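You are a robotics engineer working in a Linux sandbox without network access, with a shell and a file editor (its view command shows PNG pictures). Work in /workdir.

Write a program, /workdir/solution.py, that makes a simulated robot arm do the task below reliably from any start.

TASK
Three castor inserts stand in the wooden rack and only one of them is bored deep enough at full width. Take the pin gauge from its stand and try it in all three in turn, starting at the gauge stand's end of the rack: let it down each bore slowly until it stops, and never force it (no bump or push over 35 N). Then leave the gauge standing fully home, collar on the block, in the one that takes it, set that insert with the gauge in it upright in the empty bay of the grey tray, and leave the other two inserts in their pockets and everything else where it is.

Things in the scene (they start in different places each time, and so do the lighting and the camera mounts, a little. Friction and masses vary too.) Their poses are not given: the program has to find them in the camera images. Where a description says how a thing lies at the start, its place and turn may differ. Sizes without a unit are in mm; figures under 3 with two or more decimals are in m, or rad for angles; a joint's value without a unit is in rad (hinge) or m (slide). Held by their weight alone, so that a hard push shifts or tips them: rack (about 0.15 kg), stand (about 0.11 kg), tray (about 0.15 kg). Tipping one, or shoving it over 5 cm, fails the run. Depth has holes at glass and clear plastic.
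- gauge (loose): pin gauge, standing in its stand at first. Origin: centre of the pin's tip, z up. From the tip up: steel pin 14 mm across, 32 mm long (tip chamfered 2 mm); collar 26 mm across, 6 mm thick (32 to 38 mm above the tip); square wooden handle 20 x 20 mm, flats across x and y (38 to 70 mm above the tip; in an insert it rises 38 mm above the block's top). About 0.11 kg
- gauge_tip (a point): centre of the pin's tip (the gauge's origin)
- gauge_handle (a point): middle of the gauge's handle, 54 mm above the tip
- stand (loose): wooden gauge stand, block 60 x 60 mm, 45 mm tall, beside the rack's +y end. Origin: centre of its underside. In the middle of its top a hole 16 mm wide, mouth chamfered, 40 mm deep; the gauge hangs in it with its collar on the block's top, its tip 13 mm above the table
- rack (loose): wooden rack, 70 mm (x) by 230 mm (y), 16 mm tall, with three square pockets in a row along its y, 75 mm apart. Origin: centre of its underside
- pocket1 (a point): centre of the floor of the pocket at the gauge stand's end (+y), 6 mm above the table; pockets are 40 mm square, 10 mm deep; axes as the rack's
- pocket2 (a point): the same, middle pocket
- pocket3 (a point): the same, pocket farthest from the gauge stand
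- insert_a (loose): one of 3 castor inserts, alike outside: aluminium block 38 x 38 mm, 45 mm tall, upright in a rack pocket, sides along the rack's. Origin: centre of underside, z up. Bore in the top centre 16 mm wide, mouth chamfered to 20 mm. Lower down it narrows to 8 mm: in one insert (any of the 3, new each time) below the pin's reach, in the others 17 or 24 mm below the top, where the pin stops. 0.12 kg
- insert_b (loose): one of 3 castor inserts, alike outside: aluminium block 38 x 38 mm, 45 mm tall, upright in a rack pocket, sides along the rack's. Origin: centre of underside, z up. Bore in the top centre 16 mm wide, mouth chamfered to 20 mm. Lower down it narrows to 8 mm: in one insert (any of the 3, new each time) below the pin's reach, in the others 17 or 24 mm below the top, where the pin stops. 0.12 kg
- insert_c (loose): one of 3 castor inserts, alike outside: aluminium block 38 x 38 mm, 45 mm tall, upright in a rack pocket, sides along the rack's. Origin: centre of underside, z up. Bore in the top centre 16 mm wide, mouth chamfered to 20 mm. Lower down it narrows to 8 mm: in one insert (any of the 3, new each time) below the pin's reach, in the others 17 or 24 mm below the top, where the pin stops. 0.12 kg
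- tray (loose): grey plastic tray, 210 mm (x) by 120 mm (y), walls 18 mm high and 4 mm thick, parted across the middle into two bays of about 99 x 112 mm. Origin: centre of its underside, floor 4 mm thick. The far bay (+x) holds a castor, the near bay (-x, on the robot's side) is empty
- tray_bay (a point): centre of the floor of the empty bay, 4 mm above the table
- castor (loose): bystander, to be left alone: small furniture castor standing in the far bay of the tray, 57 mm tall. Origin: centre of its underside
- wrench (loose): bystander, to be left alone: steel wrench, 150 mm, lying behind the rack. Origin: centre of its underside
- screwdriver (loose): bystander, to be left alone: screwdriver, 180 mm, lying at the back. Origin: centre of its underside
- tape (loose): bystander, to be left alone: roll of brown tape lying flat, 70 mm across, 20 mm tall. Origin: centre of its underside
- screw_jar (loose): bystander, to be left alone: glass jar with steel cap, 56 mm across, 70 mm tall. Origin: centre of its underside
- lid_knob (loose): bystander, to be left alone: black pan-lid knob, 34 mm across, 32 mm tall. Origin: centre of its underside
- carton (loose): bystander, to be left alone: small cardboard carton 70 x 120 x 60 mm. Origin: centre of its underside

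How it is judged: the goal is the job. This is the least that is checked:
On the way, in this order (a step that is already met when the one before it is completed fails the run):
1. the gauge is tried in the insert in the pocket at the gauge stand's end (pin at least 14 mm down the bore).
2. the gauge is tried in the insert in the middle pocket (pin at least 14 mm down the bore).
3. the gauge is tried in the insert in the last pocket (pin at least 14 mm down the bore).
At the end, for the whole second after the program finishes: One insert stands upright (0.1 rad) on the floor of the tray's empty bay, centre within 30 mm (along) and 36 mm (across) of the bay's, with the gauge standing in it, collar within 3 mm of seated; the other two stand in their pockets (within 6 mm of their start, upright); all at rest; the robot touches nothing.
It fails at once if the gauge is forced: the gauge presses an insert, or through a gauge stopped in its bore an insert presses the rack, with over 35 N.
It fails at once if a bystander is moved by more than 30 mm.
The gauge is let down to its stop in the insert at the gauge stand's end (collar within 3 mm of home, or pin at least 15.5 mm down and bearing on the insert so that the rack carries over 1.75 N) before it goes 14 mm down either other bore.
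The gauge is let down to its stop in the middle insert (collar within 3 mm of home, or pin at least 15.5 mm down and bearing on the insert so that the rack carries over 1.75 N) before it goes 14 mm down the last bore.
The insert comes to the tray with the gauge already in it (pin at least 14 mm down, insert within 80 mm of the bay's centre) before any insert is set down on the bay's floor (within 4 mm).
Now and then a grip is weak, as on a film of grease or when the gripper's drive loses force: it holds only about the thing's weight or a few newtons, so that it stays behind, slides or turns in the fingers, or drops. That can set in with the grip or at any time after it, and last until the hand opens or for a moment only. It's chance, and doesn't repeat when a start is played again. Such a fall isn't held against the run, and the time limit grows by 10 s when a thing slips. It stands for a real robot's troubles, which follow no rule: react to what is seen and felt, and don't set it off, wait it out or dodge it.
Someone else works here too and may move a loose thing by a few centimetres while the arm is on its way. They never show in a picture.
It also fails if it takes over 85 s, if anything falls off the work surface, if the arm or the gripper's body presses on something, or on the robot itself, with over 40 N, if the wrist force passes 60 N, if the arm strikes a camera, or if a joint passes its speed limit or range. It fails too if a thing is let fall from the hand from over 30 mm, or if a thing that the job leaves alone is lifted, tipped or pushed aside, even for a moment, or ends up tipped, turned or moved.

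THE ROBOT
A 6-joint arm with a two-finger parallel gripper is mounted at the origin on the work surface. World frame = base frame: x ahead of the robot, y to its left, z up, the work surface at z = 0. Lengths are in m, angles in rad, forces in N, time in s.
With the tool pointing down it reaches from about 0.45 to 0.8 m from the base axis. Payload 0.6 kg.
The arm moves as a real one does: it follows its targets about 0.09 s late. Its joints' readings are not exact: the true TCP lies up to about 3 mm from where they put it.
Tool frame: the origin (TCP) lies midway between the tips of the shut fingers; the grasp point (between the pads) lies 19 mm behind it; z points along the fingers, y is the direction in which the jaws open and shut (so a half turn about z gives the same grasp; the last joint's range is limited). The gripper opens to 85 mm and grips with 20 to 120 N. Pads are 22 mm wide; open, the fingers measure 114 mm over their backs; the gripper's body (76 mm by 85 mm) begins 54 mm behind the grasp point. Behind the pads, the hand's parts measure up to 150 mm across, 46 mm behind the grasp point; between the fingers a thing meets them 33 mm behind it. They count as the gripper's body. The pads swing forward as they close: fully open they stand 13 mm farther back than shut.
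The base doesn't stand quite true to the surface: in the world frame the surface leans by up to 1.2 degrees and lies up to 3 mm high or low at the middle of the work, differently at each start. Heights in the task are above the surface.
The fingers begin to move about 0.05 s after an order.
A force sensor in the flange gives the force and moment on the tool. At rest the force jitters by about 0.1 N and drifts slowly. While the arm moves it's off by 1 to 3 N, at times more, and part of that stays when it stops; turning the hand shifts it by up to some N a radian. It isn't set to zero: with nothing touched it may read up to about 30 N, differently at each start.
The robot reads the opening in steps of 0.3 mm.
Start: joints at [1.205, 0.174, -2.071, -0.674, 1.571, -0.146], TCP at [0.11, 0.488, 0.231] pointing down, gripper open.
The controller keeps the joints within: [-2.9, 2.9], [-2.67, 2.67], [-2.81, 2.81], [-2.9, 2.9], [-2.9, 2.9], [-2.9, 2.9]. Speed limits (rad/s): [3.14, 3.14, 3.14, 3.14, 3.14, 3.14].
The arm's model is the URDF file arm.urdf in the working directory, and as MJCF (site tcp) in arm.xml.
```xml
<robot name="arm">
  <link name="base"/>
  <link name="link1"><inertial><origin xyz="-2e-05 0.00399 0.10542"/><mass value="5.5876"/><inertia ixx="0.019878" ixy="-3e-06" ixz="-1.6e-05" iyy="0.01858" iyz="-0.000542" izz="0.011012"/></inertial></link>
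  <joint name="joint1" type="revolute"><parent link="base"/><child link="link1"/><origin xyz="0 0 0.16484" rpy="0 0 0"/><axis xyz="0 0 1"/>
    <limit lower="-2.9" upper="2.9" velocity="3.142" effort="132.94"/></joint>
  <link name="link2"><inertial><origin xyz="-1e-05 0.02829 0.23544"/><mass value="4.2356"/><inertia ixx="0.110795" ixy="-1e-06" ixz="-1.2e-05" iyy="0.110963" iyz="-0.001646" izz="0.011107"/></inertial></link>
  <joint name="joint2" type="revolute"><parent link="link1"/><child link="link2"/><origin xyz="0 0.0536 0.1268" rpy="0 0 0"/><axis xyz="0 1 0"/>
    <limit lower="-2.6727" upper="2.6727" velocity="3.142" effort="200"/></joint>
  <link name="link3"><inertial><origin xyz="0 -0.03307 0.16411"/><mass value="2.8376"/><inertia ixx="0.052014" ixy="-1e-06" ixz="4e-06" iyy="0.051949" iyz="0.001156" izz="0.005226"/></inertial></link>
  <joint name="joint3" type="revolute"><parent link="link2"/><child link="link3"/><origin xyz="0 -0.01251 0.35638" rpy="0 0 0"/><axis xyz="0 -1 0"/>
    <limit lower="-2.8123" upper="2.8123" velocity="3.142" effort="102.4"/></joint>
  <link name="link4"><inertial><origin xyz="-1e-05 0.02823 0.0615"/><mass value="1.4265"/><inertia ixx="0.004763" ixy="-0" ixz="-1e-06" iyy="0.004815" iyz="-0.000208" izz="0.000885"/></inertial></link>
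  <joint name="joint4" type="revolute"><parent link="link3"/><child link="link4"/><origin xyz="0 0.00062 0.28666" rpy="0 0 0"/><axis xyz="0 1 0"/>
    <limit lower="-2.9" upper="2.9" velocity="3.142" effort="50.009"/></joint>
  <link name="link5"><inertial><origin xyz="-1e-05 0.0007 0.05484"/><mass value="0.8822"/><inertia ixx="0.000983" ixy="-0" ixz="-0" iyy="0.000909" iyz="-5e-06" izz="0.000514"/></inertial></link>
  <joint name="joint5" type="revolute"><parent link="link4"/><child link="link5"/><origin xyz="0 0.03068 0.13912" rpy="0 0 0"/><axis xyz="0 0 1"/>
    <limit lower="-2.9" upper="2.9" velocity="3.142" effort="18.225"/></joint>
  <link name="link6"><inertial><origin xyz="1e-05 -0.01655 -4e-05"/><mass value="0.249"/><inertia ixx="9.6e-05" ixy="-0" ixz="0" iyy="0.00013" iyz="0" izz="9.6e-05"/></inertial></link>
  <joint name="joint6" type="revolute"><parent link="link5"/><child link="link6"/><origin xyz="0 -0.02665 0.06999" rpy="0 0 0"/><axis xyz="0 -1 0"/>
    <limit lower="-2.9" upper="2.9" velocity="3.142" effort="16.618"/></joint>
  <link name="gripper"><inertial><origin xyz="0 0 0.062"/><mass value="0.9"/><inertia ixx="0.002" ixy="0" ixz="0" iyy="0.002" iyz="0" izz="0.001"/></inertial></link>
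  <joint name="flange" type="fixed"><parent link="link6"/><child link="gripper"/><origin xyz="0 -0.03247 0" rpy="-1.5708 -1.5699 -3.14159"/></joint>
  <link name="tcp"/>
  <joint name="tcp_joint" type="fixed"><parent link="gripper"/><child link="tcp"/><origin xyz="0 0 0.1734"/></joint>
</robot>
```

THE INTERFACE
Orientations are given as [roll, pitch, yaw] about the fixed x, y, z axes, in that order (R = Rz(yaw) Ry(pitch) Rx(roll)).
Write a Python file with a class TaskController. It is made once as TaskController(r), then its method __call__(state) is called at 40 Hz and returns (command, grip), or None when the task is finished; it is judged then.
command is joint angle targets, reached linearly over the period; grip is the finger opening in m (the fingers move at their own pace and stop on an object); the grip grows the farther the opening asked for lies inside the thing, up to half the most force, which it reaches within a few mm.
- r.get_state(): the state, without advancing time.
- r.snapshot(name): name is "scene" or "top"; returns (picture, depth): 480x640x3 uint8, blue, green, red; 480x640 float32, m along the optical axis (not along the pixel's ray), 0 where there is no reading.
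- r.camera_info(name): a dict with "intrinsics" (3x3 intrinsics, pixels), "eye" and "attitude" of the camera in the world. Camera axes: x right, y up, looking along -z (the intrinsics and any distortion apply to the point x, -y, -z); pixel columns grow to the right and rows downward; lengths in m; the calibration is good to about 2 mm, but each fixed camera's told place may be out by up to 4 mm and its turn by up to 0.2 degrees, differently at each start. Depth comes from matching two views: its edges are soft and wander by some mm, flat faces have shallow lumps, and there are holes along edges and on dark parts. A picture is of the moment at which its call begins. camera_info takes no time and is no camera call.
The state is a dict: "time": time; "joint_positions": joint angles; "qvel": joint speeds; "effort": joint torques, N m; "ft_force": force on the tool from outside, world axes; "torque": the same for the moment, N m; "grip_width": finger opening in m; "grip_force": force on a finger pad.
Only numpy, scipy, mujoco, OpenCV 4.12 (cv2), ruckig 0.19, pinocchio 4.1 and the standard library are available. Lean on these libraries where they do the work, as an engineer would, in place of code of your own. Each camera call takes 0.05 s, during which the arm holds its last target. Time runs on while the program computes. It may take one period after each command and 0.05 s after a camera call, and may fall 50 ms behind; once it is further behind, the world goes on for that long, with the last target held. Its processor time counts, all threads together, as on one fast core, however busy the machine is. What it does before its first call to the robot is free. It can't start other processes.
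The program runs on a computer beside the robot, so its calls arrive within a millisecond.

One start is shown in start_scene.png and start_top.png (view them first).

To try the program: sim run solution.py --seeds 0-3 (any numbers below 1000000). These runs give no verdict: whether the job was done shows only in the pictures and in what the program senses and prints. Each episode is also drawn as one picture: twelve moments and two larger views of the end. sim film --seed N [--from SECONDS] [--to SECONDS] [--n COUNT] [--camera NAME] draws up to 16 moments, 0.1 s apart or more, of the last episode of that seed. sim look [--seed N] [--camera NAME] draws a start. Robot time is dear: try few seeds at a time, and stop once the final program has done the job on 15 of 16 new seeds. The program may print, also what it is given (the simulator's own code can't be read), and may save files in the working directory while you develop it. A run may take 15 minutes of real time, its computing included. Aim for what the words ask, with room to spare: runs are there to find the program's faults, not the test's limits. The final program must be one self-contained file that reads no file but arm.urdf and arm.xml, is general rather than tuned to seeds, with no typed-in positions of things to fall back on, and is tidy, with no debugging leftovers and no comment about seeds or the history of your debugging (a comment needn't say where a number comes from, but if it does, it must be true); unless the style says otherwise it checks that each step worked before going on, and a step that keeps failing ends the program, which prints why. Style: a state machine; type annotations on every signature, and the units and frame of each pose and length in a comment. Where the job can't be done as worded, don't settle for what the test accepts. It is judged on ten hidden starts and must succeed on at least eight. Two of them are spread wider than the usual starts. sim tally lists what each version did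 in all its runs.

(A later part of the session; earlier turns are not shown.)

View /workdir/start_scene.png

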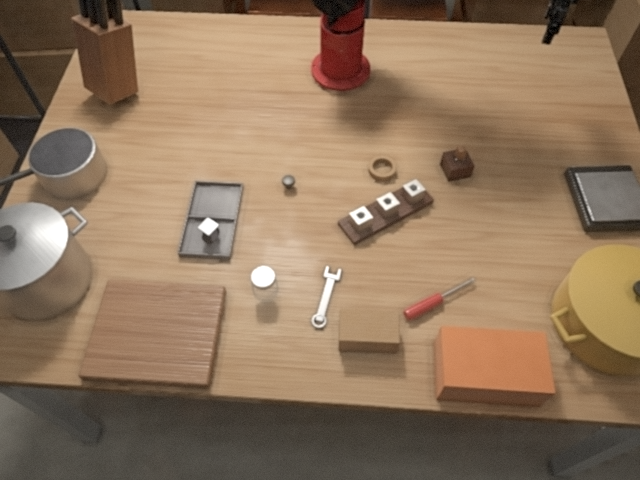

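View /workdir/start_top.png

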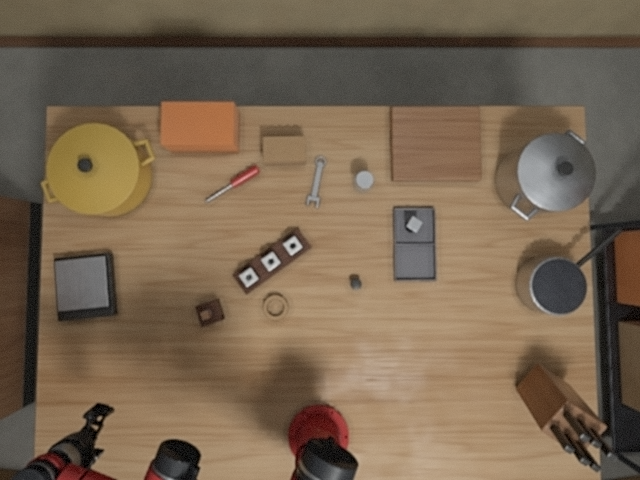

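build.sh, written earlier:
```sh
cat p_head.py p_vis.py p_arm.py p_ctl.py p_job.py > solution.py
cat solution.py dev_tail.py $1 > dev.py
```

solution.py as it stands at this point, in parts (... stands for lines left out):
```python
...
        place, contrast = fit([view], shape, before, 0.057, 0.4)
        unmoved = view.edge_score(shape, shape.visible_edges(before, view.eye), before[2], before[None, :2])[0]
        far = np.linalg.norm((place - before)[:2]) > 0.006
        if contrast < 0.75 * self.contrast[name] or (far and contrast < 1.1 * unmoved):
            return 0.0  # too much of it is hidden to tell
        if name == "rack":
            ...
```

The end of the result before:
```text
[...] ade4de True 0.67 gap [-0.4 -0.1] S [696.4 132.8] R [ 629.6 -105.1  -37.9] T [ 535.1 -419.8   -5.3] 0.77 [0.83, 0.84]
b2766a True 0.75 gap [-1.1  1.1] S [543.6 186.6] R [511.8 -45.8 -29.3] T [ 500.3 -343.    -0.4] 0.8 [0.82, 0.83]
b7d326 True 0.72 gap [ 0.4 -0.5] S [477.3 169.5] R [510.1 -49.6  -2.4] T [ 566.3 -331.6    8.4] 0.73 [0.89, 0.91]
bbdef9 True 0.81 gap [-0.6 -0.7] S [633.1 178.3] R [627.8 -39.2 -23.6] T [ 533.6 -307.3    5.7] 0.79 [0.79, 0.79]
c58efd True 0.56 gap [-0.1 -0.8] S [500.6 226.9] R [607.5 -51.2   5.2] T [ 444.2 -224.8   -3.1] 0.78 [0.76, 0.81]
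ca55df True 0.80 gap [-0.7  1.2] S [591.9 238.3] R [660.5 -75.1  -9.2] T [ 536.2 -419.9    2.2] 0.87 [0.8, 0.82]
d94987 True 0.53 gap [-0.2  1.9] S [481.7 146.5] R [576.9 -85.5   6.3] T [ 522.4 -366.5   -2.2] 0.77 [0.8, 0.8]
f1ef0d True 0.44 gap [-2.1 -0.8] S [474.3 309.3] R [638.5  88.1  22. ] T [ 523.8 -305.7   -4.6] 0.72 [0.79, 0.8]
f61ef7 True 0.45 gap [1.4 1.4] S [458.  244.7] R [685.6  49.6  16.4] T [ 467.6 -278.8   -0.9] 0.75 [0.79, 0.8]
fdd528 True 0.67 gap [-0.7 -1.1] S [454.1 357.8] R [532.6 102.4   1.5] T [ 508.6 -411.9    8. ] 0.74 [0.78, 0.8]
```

```bash
cd /workdir; sed -i 's/contrast < 1.1 \* unmoved/contrast < 1.04 * unmoved/' p_ctl.py; sh build.sh; wc solution.py; awk 'length>120{print FILENAME": "FNR": "length}' p_*.py; cat p_head.py p_ctl.py
```

```bash
cd /workdir; cat p_job.py
```

```text
 1443  8938 73011 solution.py
p_ctl.py: 259: 125
p_job.py: 163: 122
from __future__ import annotations

from collections import Counter
from collections.abc import Callable, Generator, Iterator, Sequence
from dataclasses import dataclass
from enum import Enum, auto
from functools import cached_property
from itertools import product
from typing import Any

import cv2
import mujoco
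import numpy as np
import ruckig
from scipy import fft, optimize
from scipy.spatial.transform import Rotation

Array = np.ndarray
cv2.setNumThreads(1)

# Sizes from the task description, m. Heights (_Z) are above the table.
PIN_WIDTH = 0.014
PIN_LENGTH = 0.032
COLLAR_TOP = 0.038  # above the pin's tip
GAUGE_LENGTH = 0.070
HANDLE_WIDTH = 0.020
STAND_WIDTH = 0.060
STAND_Z = 0.045
RACK_SIZE = (0.070, 0.230, 0.016)
POCKET_PITCH = 0.075
POCKET_Z = 0.006
INSERT_WIDTH = 0.038
INSERT_HEIGHT = 0.045
INSERT_Z = POCKET_Z + INSERT_HEIGHT
TRAY_SIZE = (0.210, 0.120, 0.018)
BAY_OFFSET = 0.0515  # from the tray's centre to a bay's
BAY_Z = 0.004
HANDLE_RISE = GAUGE_LENGTH - PIN_LENGTH  # of a seated gauge above its block
STOP_DEPTHS = (0.017, 0.024, PIN_LENGTH)  # to which the pin can enter an insert
TOOL_LENGTH = 0.1734  # from the flange to the TCP
TALLEST_Z = 0.070  # of the things that stand round the rack and the tray

# How the job is done, m.
MOUTH_DEPTH = 0.006  # a pin that is deeper than this has passed the chamfers
HOME_DEPTH = 0.029  # a pin that is deeper than this is in the deep bore
BOTTOMLESS_DEPTH = 0.039  # a pin that gets this far down is in no bore
CARRY_Z = TALLEST_Z + 0.009  # of the underside of whatever is carried
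GAUGE_GRASP = 0.029  # TCP below the handle's top: the fingertips stay just above the collar
INSERT_GRASP = 0.050  # TCP below the handle's top: the handle stays just clear of the hand
HANDLE_OPENING = 0.044
LYING_OPENING = 0.034
INSERT_OPENING = 0.056


class Slipped(Exception):
    """The fingers have lost their hold."""


class Hand:
    """Moves the hand and fingers, one command per period, and reads what they feel."""

    def __init__(self, arm: Arm) -> None:
        self.arm = arm
        self.states: list[dict[str, Any]] = []  # the last few, newest last
        self.joints = np.zeros(6)  # last target, rad
        self.pose = np.zeros(5)  # last target, a hand pose
        self.velocity = np.zeros(5)  # of that target, m/s and rad/s
        self.opening = 0.085  # last order to the fingers, m
        self.held_width = 0.0  # of the thing in the fingers, m; 0 when there is none
        self.resting = False  # whether that thing would stay where it is if let go
        self.zero = np.zeros(6)  # force (N) and moment (N m) read with nothing touched

    @property
    def state(self) -> dict[str, Any]:
        return self.states[-1]

    def observe(self, state: dict[str, Any]) -> None:
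        self.states = [*self.states[-7:], state]

    def position(self) -> Array:
        """TCP according to the joints' readings, table frame, m."""
        return self.arm.forward(self.state["joint_positions"])[0]

    def take_over(self) -> None:
        """Start commanding from where the arm stands."""
        self.joints = np.array(self.state["joint_positions"])
        position, axes = self.arm.forward(self.joints)
        self.pose = np.array([*position, np.arctan2(axes[1, 0], axes[0, 0]), 0.0])

    def shift_surface(self, rise: float) -> None:
        """Take in that the table was felt rise (m) higher than thought."""
        self.arm.origin = self.arm.origin + rise * self.arm.axes[:, 2]
        self.pose = self.pose - [0, 0, rise, 0, 0]

    def wrench(self, count: int) -> Array:
        """Mean force (N) and moment (N m) read over the last count periods."""
        return np.mean([[*state["ft_force"], *state["torque"]] for state in self.states[-count:]], 0)

    def load(self, count: int = 2) -> Array:
        """Force (N, table frame) on the pin or fingertips since the last tare, over count periods.

        The sideways part comes from the moment, which motion disturbs less than the force.
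        """
        _, _, push, about_x, about_y, _ = self.wrench(count) - self.zero
        lever = TOOL_LENGTH * hand_axes(*self.pose[3:])[:, 2] - [0.0, 0.0, PIN_LENGTH]
        return np.array([(lever[0] * push + about_y) / lever[2], (lever[1] * push - about_x) / lever[2], push])

    def tare(self) -> None:
        self.zero = self.wrench(6)

    def can_follow(self, *poses: Array) -> bool:
        return self.arm.can_follow([self.pose, *poses], self.joints)

    def command(self, pose: Array) -> Steps:
        """One period with this hand pose as the target."""
        self.joints = self.arm.inverse(pose[:3], hand_axes(*pose[3:]), self.joints)
        self.velocity, self.pose = (pose - self.pose) / PERIOD, pose
        yield self.joints, self.opening
        if self.state["grip_width"] < self.held_width - 0.003:
            self.held_width = 0.0
            yield from self.brake()
            raise Slipped

    def brake(self) -> Steps:
        velocity = self.velocity
        for share in np.linspace(1, 0, 2 + int(np.linalg.norm(velocity[:3]) / (2.0 * PERIOD)))[1:]:
            yield from self.command(self.pose + velocity * share * PERIOD)

    def wait(self, seconds: float) -> Steps:
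        for _ in range(round(seconds / PERIOD)):
            yield from self.command(self.pose)

    def move(self, pose: Sequence[float], speed: float = 0.35, guard: float = np.inf) -> Steps:
        """Go straight to a hand pose at up to speed (m/s); False if pushed up by guard (N) first."""
        start, change = self.pose, np.array(pose) - self.pose
        path = [self.joints, *self.arm.along(start, start + change, self.joints)]
        length = max(np.linalg.norm(change[:3]), 1e-4)  # m
        swing = max(np.abs(np.diff(path, axis=0)).max() * PATH_STEPS, 1e-4)  # of the busiest joint, rad
        planner, given, step = ruckig.Ruckig(1, PERIOD), ruckig.InputParameter(1), ruckig.OutputParameter(1)
        given.current_position, given.target_position = [0.0], [1.0]
        given.max_velocity = [min(speed / length, 2.0 / swing)]
        given.max_acceleration = [min(1.0 / length, 6.0 / swing)]
        given.max_jerk = [min(6.0 / length, 40.0 / swing)]
        working = True
        while working:
            working = planner.update(given, step) == ruckig.Result.Working
            step.pass_to_input(given)
            yield from self.command(start + change * step.new_position[0])
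            if self.load()[2] > guard:
                yield from self.command(at_height(self.pose, self.position()[2]))
                return False
        return True

    def move_z(self, z: float, speed: float = 0.2, guard: float = np.inf) -> Steps:
        """Go straight up or down until the TCP is z (m) above the table; as move."""
        return (yield from self.move(at_height(self.pose, z), speed, guard))

    def set_fingers(self, opening: float) -> Steps:
        """Open or shut the empty fingers, or let go, to an opening (m)."""
        self.held_width, self.opening = 0.0, opening
        for _ in range(40):
            yield from self.wait(PERIOD)
            if abs(self.state["grip_width"] - opening) < 0.002:
                return

    def grip(self, width: float) -> Steps:
        """Close gently on a thing of this width (m); True if it is there and firmly held."""
        if self.state["grip_force"] == 0:
            self.tare()
        while self.opening > width - 0.006:
            self.opening -= (0.09 if self.opening > width + 0.009 else 0.045) * PERIOD
            yield from self.wait(PERIOD)
        yield from self.wait(0.1)
        firm = abs(self.state["grip_width"] - width) < 0.0035 and self.is_firm()
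        self.held_width = self.state["grip_width"] if firm else 0.0
        self.resting = True
        return firm

    def regrip(self, width: float) -> Steps:
        """Let go of a resting thing of this width (m) and grip it again; as grip."""
        yield from self.set_fingers(width + 0.008)
        return (yield from self.grip(width))

    def is_firm(self) -> bool:
        return any(state["grip_force"] > 20.0 for state in self.states[-2:])

    def touch_down(self, lowest: float) -> Steps:
        """Sink slowly until something is touched: the TCP's height there (m), or None at lowest (m)."""
        force = 2.5  # N
        self.tare()
        while self.pose[2] > lowest:
            yield from self.command(self.pose - [0, 0, 0.018 * PERIOD, 0, 0])
            if self.load()[2] > force:
                yield from self.wait(0.125)
                if self.load()[2] > force:
                    return self.position()[2]
        return None

    def feel_offset(self, width: float) -> Steps:
        """Close until a pad touches a thing of this width (m): its offset from the TCP (xy, m)."""
        jaws = turn(self.pose[3])[:2, 1]
        while self.state["grip_force"] < 0.01:
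            if self.opening < width - 0.005:
                return None
            self.tare()
            self.opening -= 0.026 * PERIOD
            yield from self.wait(PERIOD)
        gap = max(self.state["grip_width"] - width, 0.0)
        while self.opening > width + max(gap - 0.004, 0.0) and abs(self.load(3)[:2] @ jaws) < 0.2:
            self.opening -= 0.015 * PERIOD  # until it is plain which pad it is
            yield from self.wait(PERIOD)
        yield from self.wait(0.1)
        return np.sign(self.load(7)[:2] @ jaws) * gap / 2 * jaws

    def lower_pin(self, mouth_z: float) -> Steps:
        """Let the pin down a bore: how deep it went (m), and whether it ran freely to a stop.

        mouth_z is the TCP's height (m) with the tip level with the mouth. The hand yields to
        sideways force, and while the pin stands on the block it spirals out under a light load.
        """
        self.tare()
        centre, z = self.pose[:2].copy(), self.pose[2]  # table frame, m
        radius = angle = 0.0  # of the spiral, m and rad
        seeking = rubbing = 0.0  # s
        touching = False
        bearing: list[float] = []  # depths while the pin bears, m
        while True:
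            load, position = self.load(), self.position()
            depth, side, push = mouth_z - position[2], np.linalg.norm(load[:2]), load[2]
            at_mouth = depth < MOUTH_DEPTH
            touching = push > (1.6 if touching else 2.4)
            if at_mouth and touching:
                seeking += PERIOD
                radius = np.clip(radius + (0.003 if side < 0.5 * push else -0.003) * PERIOD, 0.0003, 0.006)
                angle += min(8.0, 0.02 / radius) * PERIOD
            elif radius > 0:  # the pin has dropped into the chamfer
                centre, radius = position[:2], 0.0
            bearing = [*bearing[-9:], depth] if push > 3.5 and not at_mouth else []
            rubbing = rubbing + PERIOD if touching and depth > 2 * MOUTH_DEPTH else 0.0
            stopped = len(bearing) == 10 and np.ptp(bearing) < 0.0003
            if stopped or seeking > 4.5 or rubbing > 1.3 or depth > BOTTOMLESS_DEPTH:
                self.resting = MOUTH_DEPTH < depth < BOTTOMLESS_DEPTH
                return depth, stopped
            excess = side - 0.25 - (0.15 if at_mouth else 0.4) * max(push, 0.0)  # over friction, N
            if excess > 0:
                centre = centre + load[:2] / side * min(0.002 * excess, 0.006) * PERIOD
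            speed = np.interp(depth, [-0.013, -0.007], [0.040, 0.015])  # m/s
            z -= (0.0009 * (5.0 - push) if touching else speed) * PERIOD
            yield from self.command(np.array([*(centre + radius * turn(angle)[:2, 0]), z, *self.pose[3:]]))

    def draw_out(self, z: float) -> Steps:
        """Lift what is held to a TCP height z (m), yielding sideways; False if the grip fades on the way.

        As the load comes off and the joints' friction turns over, the hand swings towards the
        base; so the start is slow, and the target leans outwards by as much.
        """
        start = self.pose[2]
        outwards = self.pose[:2] / np.linalg.norm(self.pose[:2])
        swing = 0.0005 + 0.0001 * np.clip(self.load()[2], 0.0, 8.0)  # m
        while self.pose[2] < z:
            risen, left = self.pose[2] - start, z - self.pose[2]
            speed = min(0.008 + 4.0 * max(risen - 0.0015, 0.0), 0.14, 0.01 + np.sqrt(1.2 * left))  # m/s
            load = self.load()
            friction = 0.4 + 0.4 * max(load[2], 0.0)  # N
            give = 0.0018 * (load[:2] - np.clip(load[:2], -friction, friction))  # m/s
            lean = outwards * swing * speed / 0.003 * (0.001 < risen < 0.004)  # m/s
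            yield from self.command(self.pose + np.array([*(give + lean), speed, 0, 0]) * PERIOD)
            if self.resting and not self.is_firm():
                yield from self.brake()
                yield from self.wait(2 * PERIOD)
                return False
        self.resting = False
        return True


# --------------------------------------------------------------------------- the bench

class Bench:
    """Where the stand, rack and tray are, kept up to date from the cameras."""

    SHAPES = {"stand": STAND, "rack": RACK, "tray": TRAY}

    def __init__(self, robot: Any, arm: Arm) -> None:
        self.robot, self.arm = robot, arm
        self.origin = np.zeros(3)  # of the table frame as the cameras have it, base frame, m
        self.seen: dict[str, Array] = {}  # places according to the scene camera
        self.bias: dict[str, Array] = {}  # from each of those to the place the arm must go to
        self.top_shift = np.zeros(3)  # from the scene camera's places to the top camera's, m
        self.first_views: Sequence[View] = ()  # top and scene
        self.contrast: dict[str, float] = {}  # edge scores at first sight
        self.handle_yaw = 0.0  # of the gauge in the stand, table frame, rad

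    def place(self, name: str) -> Array:
        return self.seen[name] + self.bias[name]

    def pocket(self, index: int) -> Array:
        """Place of a pocket; 0 is at the stand's end of the rack."""
        return offset(self.place("rack"), 0.0, (1 - index) * POCKET_PITCH)

    def bay(self) -> Array:
        """Place of the tray's empty bay."""
        return offset(self.place("tray"), -BAY_OFFSET, 0.0)

    def correct(self, shift: Array) -> None:
        """Take in that things were felt shift (xy, m) away from where they were seen."""
        for bias in self.bias.values():
            bias[:2] += shift

    def look(self, camera: str, count: int = 1) -> View:
        """The mean of count pictures, registered with the scene camera's."""
        pictures, depths = (np.array(part, np.float32) for part in zip(*(self.robot.snapshot(camera) for _ in range(count))))
        info = self.robot.camera_info(camera)
        axes = Rotation.from_euler("xyz", info["attitude"]).as_matrix() * [1.0, -1.0, -1.0]
        depth = depths.sum(0) / np.maximum(np.count_nonzero(depths, 0), 1)
        eye = (info["eye"] - self.origin) @ self.arm.axes - (camera == "top") * self.top_shift
        return View(pictures.mean(0), depth, np.array(info["intrinsics"]), eye, self.arm.axes.T @ axes)

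    def level(self, views: Sequence[View]) -> None:
        """Set up the table frame from views taken in the base frame, and move them into it."""
        plane = np.mean([fit_surface(view.cloud()) for view in views], 0)
        # Depth gives the lean well but the height poorly, so that is drawn towards the nominal zero.
        plane[2] -= 0.7 * plane @ [0.58, 0.0, 1.0]
        self.arm.axes = Rotation.align_vectors([-plane[0], -plane[1], 1.0], [0.0, 0.0, 1.0])[0].as_matrix()
        self.origin = np.array([0.0, 0.0, plane[2]])
        self.arm.origin = self.origin.copy()
        for view in views:
            view.eye, view.axes = (view.eye - self.origin) @ self.arm.axes, self.arm.axes.T @ view.axes

    def survey(self, top: View, scene: View) -> bool:
        """Find everything in both views; False if they disagree."""
        rough = find_roughly(top)
        racks = [refine(view, RACK, fit([view], RACK, rough["rack"], 0.021, 0.2)[0]) for view in (top, scene)]
        shift = (racks[0] - racks[1]) * [1, 1, 0]
        views = [top.moved(-shift), scene]
        stand, tray = (fit(views, self.SHAPES[name], rough[name] - shift, 0.012, 0.25)[0] for name in ("stand", "tray"))
        stands, misfits = zip(*(fit_stand(view, stand) for view in views))
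        gap = (stands[0] - stands[1]) * [1, 1, 0]
        if np.linalg.norm(shift) > 0.025 or abs(racks[0][2] - racks[1][2]) > 0.04 or np.linalg.norm(gap) > 0.008:
            return False
        self.seen = {"stand": stands[1], "rack": racks[1], "tray": tray}
        self.bias = {"stand": (shift + gap) / 2, "rack": shift / 2, "tray": shift / 2}
        self.contrast = {name: fit([scene], self.SHAPES[name], place, 0.0, 0.0)[1] for name, place in self.seen.items()}
        self.handle_yaw = HANDLE_YAWS[sum(misfits).argmin()]
        self.top_shift, self.first_views = shift, views
        if to_own(self.seen["rack"], self.seen["stand"])[1] < 0:
            self.seen["rack"][2] += np.pi
        if self.bay()[0] > self.place("tray")[0]:
            self.seen["tray"][2] += np.pi
        return True

    def solids(self, places: dict[str, Array]) -> list[tuple[Array, Box]]:
        """The boxes of the rack, the inserts and the stand, each with its owner's place."""
        return [(places[name], box) for name in ("rack", "stand") for box in self.SHAPES[name].boxes]

    def ground(self, top: View, gauge: Lying) -> Ground:
        """What the top view shows round a lying gauge, in the places the arm must go to."""
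        bias = self.bias["rack"]
        moved = top.moved(bias)
        solids = self.solids({name: place + bias for name, place in self.seen.items()})
        heights = height_map(moved) * ~cells_near(gauge.collar, 0.044)
        known = cv2.dilate(surface_z(np.pad(map_grid(), ((0, 0), (0, 0), (0, 1))), solids), np.ones((9, 9))) > 0
        others = cv2.dilate(heights * (heights > 0.013) * ~known, np.ones((3, 3)))
        grey = cv2.blur(grey_map(moved), (2, 2)) * ~cells_near(gauge.collar, 0.044) > 0.5
        free = ~(known | grey | (others > 0))
        return Ground(solids, others, MAP_CELL * cv2.distanceTransform(free.astype(np.uint8), cv2.DIST_L2, 3))

    def update(self, name: str, gauge_in_stand: bool = False) -> float:
        """Find a thing again with the scene camera; how far it has moved (m), 0 if not noticeably."""
        view, shape, before = self.look("scene"), self.SHAPES[name], self.seen[name]
        place, contrast = fit([view], shape, before, 0.057, 0.4)
        unmoved = view.edge_score(shape, shape.visible_edges(before, view.eye), before[2], before[None, :2])[0]
        far = np.linalg.norm((place - before)[:2]) > 0.006
        if contrast < 0.75 * self.contrast[name] or (far and contrast < 1.04 * unmoved):
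            return 0.0  # too much of it is hidden to tell
        if name == "rack":
            place = refine(view, shape, place)
        elif name == "stand":
            place = fit_stand(view, place)[0] if gauge_in_stand else refine(view, shape, place)
        change = place - before
        distance = np.linalg.norm(change[:2]) + abs(change[2]) * max(shape.boxes[0].size) / 3
        if distance < (0.008 if name == "tray" else 0.0012):
            return 0.0
        self.seen[name] = place
        if name == "stand":
            self.handle_yaw += change[2]
        return distance


# --------------------------------------------------------------------------- the job
```

```text
class State(Enum):
    SURVEY = auto()
    TAKE_GAUGE = auto()
    CHOOSE = auto()
    TRY_BORE = auto()
    CHECK_HOME = auto()
    TAKE_INSERT = auto()
    CARRY = auto()
    INSPECT = auto()
    FIND_GAUGE = auto()
    PICK_UP_GAUGE = auto()
    FIND_INSERT = auto()
    DONE = auto()


IN_STAND = -1  # a seat of the gauge; the others are the pockets 0, 1 and 2
STRAIGHT_HOLD = Hold(np.array([0.0, 0.0, GAUGE_LENGTH - GAUGE_GRASP]), -np.pi / 2, 1)


class TaskController:
    """The state machine. Each state is a generator of commands that returns the next state."""

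    def __init__(self, r: Any) -> None:
        arm = Arm()
        self.hand = Hand(arm)
        self.bench = Bench(r, arm)
        self.park = np.zeros(5)  # hand pose that leaves the cameras a clear view
        self.calibrated = False  # whether the table's height has been felt
        self.seat = IN_STAND  # where the gauge stands, or last stood
        self.target = 0  # the seat it goes to next
        self.hold = STRAIGHT_HOLD
        self.fresh_grip = False  # whether the gauge has been gripped anew since its last try
        self.misses = 0  # tries in a row that did not enter the bore
        self.stops: dict[int, float] = {}  # how deep the pin went at each pocket, m
        self.doubted: set[int] = set()  # pockets to be tried once more
        self.fallen: tuple[Lying, Ground] | None = None
        self.insert = np.zeros(3)  # place of the insert that takes the gauge
        self.handle_top = 0.0  # of the gauge in that insert, m above the table
        self.setbacks: Counter[str] = Counter()
        self.state = State.SURVEY
        self.steps = self.run()

    def __call__(self, state: dict[str, Any]) -> Command | None:
        self.hand.observe(state)
        return next(self.steps, None)

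    def run(self) -> Steps:
        try:
            while self.state is not State.DONE:
                self.say(self.state.name)
                self.state = yield from getattr(self, self.state.name.lower())()
            self.say("done")
        except Failure as failure:
            self.say(f"giving up in {self.state.name}: {failure}")

    def say(self, text: str) -> None:
        print(f"{self.hand.state['time']:5.1f} s  {text}")

    def setback(self, reason: str, allowed: int = 3) -> None:
        """Note something that went wrong, and give up if it keeps doing so."""
        self.say(reason)
        self.setbacks[reason] += 1
        if self.setbacks[reason] > allowed:
            raise Failure(f"{reason}, {self.setbacks[reason]} times")

    # ---- helpers and shared moves

    def seat_place(self, seat: int) -> Array:
        return self.bench.place("stand") if seat == IN_STAND else self.bench.pocket(seat)

    def is_over(self, place: Array) -> bool:
        return bool(np.linalg.norm(self.hand.pose[:2] - place[:2]) < 0.008)

    def is_gauged(self) -> bool:
        """Whether all three bores have been tried and the gauge is home in the deep one."""
        return len(self.stops) == 3 and self.stops.get(self.seat, 0.0) > HOME_DEPTH

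    def note_stop(self, depth: float) -> None:
        """Record that the pin stopped depth (m) down the bore it is in."""
        self.stops[self.seat] = depth
        self.doubted.discard(self.seat)

    def has_moved(self, name: str) -> float:
        """Look at a thing again; how far it has moved, m."""
        moved = self.bench.update(name, gauge_in_stand=self.state is State.TAKE_GAUGE)
        if moved:
            self.setback(f"the {name} has moved", allowed=10)
        return moved

    def approach(self, name: str, goal: Callable[[], Sequence[float]], speed: float = 0.35) -> Steps:
        """Go to a hand pose that depends on a thing's place, following the thing if it is moved."""
        moved = True
        while moved:
            yield from self.hand.move(goal(), speed)
            yield from self.hand.wait(0.15)
            moved = self.has_moved(name)
            yield from self.hand.wait(0.1)

    def grip(self, width: float) -> Steps:
        """Grip a thing of this width (m), a second time if it is there but weakly held; True if held."""
        if (yield from self.hand.grip(width)):
            return True
        return abs(self.hand.state["grip_width"] - width) < 0.005 and (yield from self.hand.regrip(width))

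    def lift(self, z: float, guided: float = 0.03) -> Steps:
        """Lift what is held to a TCP height z (m).

        If the grip fades, the thing is put back and gripped anew, unless it is firmly held again
        and already farther than guided (m) from where it stood.
        """
        hand = self.hand
        start, width = hand.pose, hand.held_width
        while not (yield from hand.draw_out(z)):
            self.setback("the grip has gone weak", allowed=5)
            if hand.is_firm() and hand.position()[2] > start[2] + guided:
                continue
            yield from hand.move(start, 0.04, guard=4.0)
            if hand.pose[2] > start[2] + 0.003 or not (yield from hand.regrip(width)):
                hand.held_width = 0.0
                raise Slipped

    def clear_handle(self, top_z: float) -> Steps:
        """Let go of whatever is held, and rise clear of a handle whose top is at top_z (m)."""
        hand = self.hand
        clear_z = top_z + 0.008 + 0.015 * abs(np.sin(hand.pose[4]))
        if hand.pose[2] < clear_z - 0.004:
            yield from hand.set_fingers(max(hand.opening, hand.state["grip_width"] + 0.018))
            yield from hand.move_z(clear_z)

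    def look_from_afar(self) -> Steps:
        """Take the hand out of the cameras' way, and return the top and the scene view."""
        yield from self.clear_handle(INSERT_Z + GAUGE_LENGTH)
        yield from self.hand.move(self.park, 0.5)
        yield from self.hand.wait(0.15)
        for name in self.bench.seen:
            self.has_moved(name)
        return self.bench.look("top", 2), self.bench.look("scene", 2)

    def grip_handle(self, feel: bool) -> Steps:
        """Grip the upright handle across one pair of flats, to square it up, and then the other.

        With feel, the hand is first centred on it by touch each time. True if it is held.
        """
        hand = self.hand
        start = hand.pose[:2].copy()
        for second in (False, True):
            if second:
                yield from hand.set_fingers(HANDLE_OPENING)
                yield from hand.move(hand.pose - [0, 0, 0, np.sign(hand.pose[3]) * np.pi / 2, 0])
            yield from hand.wait(0.3 if feel else 0.15)
            if feel:
                shift = yield from hand.feel_offset(HANDLE_WIDTH + 0.0006)
                if shift is None:
                    return False
                yield from hand.move(hand.pose + [*shift, 0, 0, 0])
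            held = yield from (self.grip if second else hand.grip)(HANDLE_WIDTH)
        if feel:
            self.bench.correct(hand.pose[:2] - start)
            self.bench.handle_yaw = hand.pose[3]
            self.say(f"felt the handle {np.round(1000 * (hand.pose[:2] - start), 1)} mm from where it was seen")
        return held

    def plan_grasp(self, gauge: Lying, ground: Ground, stations: Sequence[float], leans: Sequence[float]) -> Array | None:
        """A free hand pose at one of stations (m from the tip), leaning to the tip by one of leans (degrees)."""
        nearest = self.hand.pose[3] + wrap(gauge.heading - self.hand.pose[3], np.pi)
        yaw = nearest if abs(nearest - np.arctan2(gauge.collar[1], gauge.collar[0])) < 2.0 else wrap(nearest, np.pi)
        sense = np.cos(gauge.heading - yaw)
        for rise, aside, station, lean in product((0.0, 0.004), (0.0, 0.004, -0.004), stations, np.radians(leans)):
            on_pin = station < PIN_LENGTH
            pose = np.array([*gauge.points(station, aside * (1 + on_pin)), yaw, -sense * lean])
            pose[2] += rise - 0.008 * np.cos(2 * lean)
            if ground.is_clear(pose, LYING_OPENING) and self.hand.can_follow(at_height(pose, 0.11), pose):
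                return pose
        return None

    def grasp_lying(self, pose: Array, width: float, via_z: float) -> Steps:
        """Come down from a TCP height via_z (m) to a hand pose and grip a width (m) there; True if held."""
        hand = self.hand
        hand.opening = LYING_OPENING
        yield from hand.move(at_height(pose, via_z), 0.5)
        yield from hand.wait(0.15)
        hand.tare()
        return ((yield from hand.move_z(min(via_z, pose[2] + 0.018), 0.11, guard=6.0))
                and (yield from hand.move_z(pose[2], 0.025, guard=4.0))
                and (yield from self.grip(width)))

    def lay_out(self, hold: Hold, ground: Ground) -> Steps:
        """Lay the held gauge on bare table, across the arm: how it lies, and the grasp to stand it up."""
        hand = self.hand
        spots = map_grid()[::3, ::3][ground.bare[::3, ::3] > 0.055]
        spots = spots[np.abs(np.linalg.norm(spots, axis=1) - 0.56) < 0.09]
        for spot in spots[np.argsort(np.linalg.norm(spots - hand.pose[:2], axis=1))][:40]:
            for quarter in sorted((-np.pi / 2, np.pi / 2), key=lambda angle: abs(angle - hand.pose[3])):
                yaw = np.arctan2(spot[1], spot[0]) + quarter
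                gauge = come_to_rest(np.array([*spot, yaw + (hold.sense < 0) * np.pi]), [])
                pose = hold.pose(gauge.points(0.0), yaw, gauge.dip)
                grasp = self.plan_grasp(gauge, ground, [0.051], [45.0])
                if grasp is not None and ground.is_clear(pose + [0, 0, 0.003, 0, 0], LYING_OPENING):
                    yield from self.lift(CARRY_Z + 0.02)
                    yield from hand.move(at_height(pose, hand.pose[2]))
                    yield from hand.move_z(pose[2] + 0.012)
                    yield from hand.wait(0.15)
                    yield from hand.touch_down(pose[2] - 0.008)
                    yield from hand.set_fingers(LYING_OPENING)
                    yield from hand.move_z(0.045)
                    return gauge, grasp
        raise Failure("there is no room to lay the gauge down")

    # ---- states

    def survey(self) -> Steps:
        """Find the table's surface and the things on it."""
        hand, bench = self.hand, self.bench
        views = [bench.look("top", 2), bench.look("scene", 2)]
        bench.level(views)
        hand.take_over()
        self.park = hand.pose.copy()
        while not bench.survey(*views):
            self.setback("the two cameras do not agree")
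            yield from hand.wait(0.2)
            views = [bench.look("top", 3), bench.look("scene", 3)]
        return State.TAKE_GAUGE

    def take_gauge(self) -> Steps:
        """Touch the top of the standing gauge to learn its height, then grip the handle."""
        hand, bench = self.hand, self.bench
        in_stand = self.seat == IN_STAND
        name = "stand" if in_stand else "rack"
        home_z = (STAND_Z if in_stand else INSERT_Z) + HANDLE_RISE
        highest = home_z + (0.005 if in_stand else PIN_LENGTH - STOP_DEPTHS[0])
        yield from self.clear_handle(highest)
        hover_z = max(highest + 0.008, hand.pose[2] if self.is_over(self.seat_place(self.seat)) else 0.0)
        hand.opening = 0.0

        side = 1 if hand.pose[3] > -1.0 else -1

        def hover() -> list[float]:
            flats = wrap(bench.handle_yaw if in_stand else bench.place("rack")[2], np.pi / 2)
            return [*self.seat_place(self.seat)[:2], hover_z, flats + side * np.pi / 2, 0.0]

        yield from self.approach(name, hover)
        top = yield from hand.touch_down(home_z - 0.012)
        if top is None:
            self.setback("the handle is not where it should be")
            return State.TAKE_GAUGE if self.has_moved(name) > 0.006 else State.FIND_GAUGE
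        if not self.calibrated:
            hand.shift_surface(top - home_z)
            top, self.calibrated = home_z, True
        depth = home_z + PIN_LENGTH - top
        if not in_stand and depth > STOP_DEPTHS[0] - 0.003:
            self.say(f"the gauge stands {1000 * depth:.1f} mm deep at pocket {self.seat + 1}")
            self.note_stop(depth)
            if self.is_gauged():
                self.insert, self.handle_top = bench.pocket(self.seat), top
                return State.TAKE_INSERT
        yield from hand.move_z(top + 0.003)
        yield from hand.set_fingers(HANDLE_OPENING)
        if not ((yield from hand.move_z(top - GAUGE_GRASP, 0.06, guard=5.0))
                and (yield from self.grip_handle(feel=in_stand))):
            self.setback("no firm grip on the gauge")
            return State.TAKE_GAUGE
        self.hold, self.fresh_grip = STRAIGHT_HOLD, True
        return State.CHOOSE

    def choose(self) -> Steps:
        """Decide where the held gauge goes next."""
        yield from ()
        if self.is_gauged():
            return State.CHECK_HOME
        untried = [pocket for pocket in range(3) if pocket not in self.stops]
        if untried:
            self.target = untried[0]
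        elif max(self.stops.values()) > HOME_DEPTH:
            self.target = max(self.stops, key=self.stops.get)
        elif self.doubted:
            self.target = max(self.doubted, key=self.stops.get)
        else:
            self.setback("no bore took the gauge", allowed=1)
            self.doubted = set(self.stops) - {self.seat}
            return State.CHOOSE if self.fresh_grip else State.TAKE_GAUGE
        return State.TRY_BORE

    def try_bore(self) -> Steps:
        """Carry the gauge to the target and let it down until it stops."""
        hand, bench, hold = self.hand, self.bench, self.hold
        name, block_z = ("stand", STAND_Z) if self.target == IN_STAND else ("rack", INSERT_Z)

        def hover(quarters: int) -> Array:
            yaw = wrap(bench.place("rack")[2], np.pi) + quarters * np.pi / 2
            return hold.pose([*self.seat_place(self.target)[:2], CARRY_Z], yaw)

        try:
            yield from self.lift(hover(0)[2])
            turns = [0] if hold is STRAIGHT_HOLD else [k for k in (1, -1, 0, 2, -2) if hand.can_follow(hover(k))]
            if not turns:
                raise Failure("the arm cannot stand the gauge up over the bore")
            quarters = min(turns, key=lambda k: (k % 2 == 0, abs(hover(k)[3] - hand.pose[3])))
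            yield from self.approach(name, lambda: hover(quarters), 0.25)
            depth, stopped = yield from hand.lower_pin(hand.pose[2] - CARRY_Z + block_z)
            displaced = self.has_moved(name) > 0.006
        except Slipped:
            self.setback("the gauge slipped")
            for seat in (self.target, self.seat):
                if self.is_over(self.seat_place(seat)):
                    self.seat = seat
                    return State.TAKE_GAUGE
            return State.FIND_GAUGE
        self.fresh_grip = False
        if displaced or not hand.resting:
            hand.resting = False
            self.setback("the pin did not enter the bore", allowed=4)
            self.misses += not displaced
            if self.misses >= 2:
                self.target = IN_STAND  # to be gripped afresh there
            return State.TRY_BORE
        self.seat, self.misses = self.target, 0
        if self.seat == IN_STAND:
            bench.handle_yaw = hand.pose[3]
        if self.seat == IN_STAND or hold is not STRAIGHT_HOLD:
            return State.TAKE_GAUGE
        self.say(f"the pin stops {1000 * depth:.1f} mm deep at pocket {self.seat + 1}")
        if not (stopped and hand.is_firm()) or min(abs(depth - stop) for stop in STOP_DEPTHS) > 0.0025:
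            self.setback("the gauge may have slid or turned in the fingers", allowed=4)
            return State.TAKE_GAUGE
        self.note_stop(depth)
        bench.bias["rack"][:2] += 0.6 * (hand.pose[:2] - self.seat_place(self.seat)[:2])  # the bore has play
        return State.CHOOSE

    def check_home(self) -> Steps:
        """Let go of the gauge, and feel whether it stands as low as one that is home."""
        home_z = INSERT_Z + HANDLE_RISE
        yield from self.clear_handle(home_z + 0.002)
        self.hand.opening = 0.0
        yield from self.approach("rack", lambda: [
            *self.bench.pocket(self.seat)[:2], home_z + 0.010, wrap(self.bench.place("rack")[2], np.pi), 0.0])
        top = yield from self.hand.touch_down(home_z - 0.008)
        if top is None or top > home_z + PIN_LENGTH - HOME_DEPTH:
            self.setback("the gauge is not home")
            return State.TAKE_GAUGE
        self.say(f"the gauge is home at pocket {self.seat + 1}, {1000 * (home_z + PIN_LENGTH - top):.1f} mm deep")
        self.insert, self.handle_top = self.bench.pocket(self.seat), top
        return State.TAKE_INSERT

    def take_insert(self) -> Steps:
        """Grip the insert by its top, over the standing gauge."""
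        hand = self.hand
        grasp_z = self.handle_top - INSERT_GRASP
        in_place = self.is_over(self.insert)
        if hand.pose[2] > self.handle_top - 0.005:
            yield from hand.move([*self.insert[:2], self.handle_top + (0.003 if in_place else 0.025),
                                  wrap(self.insert[2], np.pi), 0.0])
        yield from hand.set_fingers(INSERT_OPENING + (0.0 if in_place else 0.010))
        yield from hand.wait(0.15)
        hand.tare()
        if ((yield from hand.move_z(min(hand.pose[2], grasp_z + 0.016), 0.07, guard=6.0))
                and (yield from hand.move_z(grasp_z, 0.03, guard=4.0))
                and (yield from self.grip(INSERT_WIDTH))):
            return State.CARRY
        self.setback("no firm grip on the insert")
        return State.TAKE_INSERT if abs(hand.state["grip_width"] - INSERT_WIDTH) < 0.003 else State.FIND_INSERT

    def carry(self) -> Steps:
        """Carry the insert to the tray's empty bay and set it down."""
        hand, bench = self.hand, self.bench
        reach = INSERT_HEIGHT + HANDLE_RISE - INSERT_GRASP  # from the TCP down to the insert's underside, m
        try:
            yield from self.lift(CARRY_Z + reach, guided=0.008)
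            yield from self.approach("tray", lambda: [
                *bench.bay()[:2], hand.pose[2], wrap(bench.bay()[2], np.pi), 0.0], 0.2)
            hand.tare()
            floor = None
            if (yield from hand.move_z(TRAY_SIZE[2] + 0.006 + reach, 0.07, guard=6.0)):
                yield from hand.wait(0.05)
                if self.has_moved("tray"):
                    return State.CARRY
                yield from hand.wait(0.1)
                floor = yield from hand.touch_down(BAY_Z + reach - 0.012)
        except Slipped:
            self.setback("the insert slipped")
            stayed = self.is_over(self.insert) and hand.pose[2] < self.handle_top - INSERT_GRASP + 0.018
            return State.TAKE_INSERT if stayed else State.FIND_INSERT
        if floor is None or floor - reach > BAY_Z + 0.011:
            self.setback("the insert did not come down on the bay's floor")
            return State.CARRY
        yield from hand.move_z(floor + 0.0003)
        yield from hand.set_fingers(INSERT_OPENING)
        return State.INSPECT

    def inspect(self) -> Steps:
        """Draw back and look whether the insert and the gauge stand where they were set down."""
        yield from self.hand.move_z(0.17, 0.2)
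        if handle_stands(height_map(self.bench.look("scene", 2)), self.hand.pose[:3] - self.bench.bias["tray"]):
            return State.DONE
        self.setback("the gauge is not seen standing in the bay")
        return State.FIND_INSERT

    def find_gauge(self) -> Steps:
        """Look for the gauge: standing in a seat, or lying round where the hand lost it."""
        bench = self.bench
        nearby = cells_near(self.hand.pose, 0.25)
        views = yield from self.look_from_afar()
        heights = height_map(views[0])
        for seat in (IN_STAND, 0, 1, 2):
            if handle_stands(heights, self.seat_place(seat) - bench.bias["rack"]):
                self.seat = seat
                return State.TAKE_GAUGE
        evidence = [gauge_evidence(view, before) for view, before in zip(views, bench.first_views)]
        gauge = find_lying(views, evidence, nearby & ~cells_near(bench.seen["stand"], 0.03), bench.solids(bench.seen))
        if gauge is None:
            raise Failure("the gauge is not to be seen")
        gauge.collar += bench.bias["rack"]
        self.fallen = gauge, bench.ground(views[0], gauge)
        return State.PICK_UP_GAUGE

    def pick_up_gauge(self) -> Steps:
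        """Grip the lying gauge with the hand leaning, so that leaning the other way stands it up."""
        gauge, ground = self.fallen
        via_z = 0.11  # TCP height, m
        try:
            grasp = self.plan_grasp(gauge, ground, [0.051, 0.056], [45.0, 38.0]) if gauge.dip < 0 else None
            if grasp is None:
                for width, stations in ((HANDLE_WIDTH, [0.053, 0.062]), (PIN_WIDTH, [0.016, 0.008])):
                    first = self.plan_grasp(gauge, ground, stations, [0.0, 15.0, -15.0, 30.0, -30.0])
                    if first is not None:
                        break
                else:
                    raise Failure("the fingers cannot get at the fallen gauge")
                if (yield from self.grasp_lying(first, width, via_z)):
                    gauge, grasp = yield from self.lay_out(Hold.of(gauge, first), ground)
                    via_z = self.hand.pose[2]
            if grasp is not None and (yield from self.grasp_lying(grasp, HANDLE_WIDTH, via_z)):
                self.hold = Hold.of(gauge, grasp)
                return State.TRY_BORE
        except Slipped:
            self.setback("the gauge slipped")
        self.setback("the fallen gauge was not picked up", allowed=2)
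        return State.FIND_GAUGE

    def find_insert(self) -> Steps:
        """Look for the insert round where the hand lost it."""
        bench = self.bench
        nearby = cells_near(self.hand.pose, 0.12)
        views = yield from self.look_from_afar()
        heights = height_map(views[0])
        rough = match([(heights, loaded_insert(BAY_Z).boxes)], 0.008, np.pi / 2, nearby)
        if not handle_stands(heights, rough):
            raise Failure("the insert is not standing with the gauge in it")
        on_tray, on_rack = (np.all(np.abs(to_own(bench.seen[name], rough)[:2]) < np.array(size[:2]) / 2)
                            for name, size in (("tray", TRAY_SIZE), ("rack", RACK_SIZE)))
        floor_z = BAY_Z if on_tray else POCKET_Z if on_rack else 0.0
        shape = loaded_insert(floor_z)
        place = fit(views, shape, rough, 0.012, np.pi / 4)[0]
        self.insert = np.mean([refine(view, shape, place) for view in views], 0) + bench.bias["rack"]
        if np.linalg.norm((self.insert - bench.pocket(self.seat))[:2]) < 0.003:
            self.insert = bench.pocket(self.seat)
        rack_yaw = wrap(bench.place("rack")[2], np.pi)
        self.insert[2] = rack_yaw + wrap(self.insert[2] - rack_yaw, np.pi / 2)
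        if np.all(np.abs(to_own(bench.bay(), self.insert)[:2]) < 0.018):
            return State.DONE
        self.handle_top = floor_z + INSERT_HEIGHT + HANDLE_RISE
        return State.TAKE_INSERT
```

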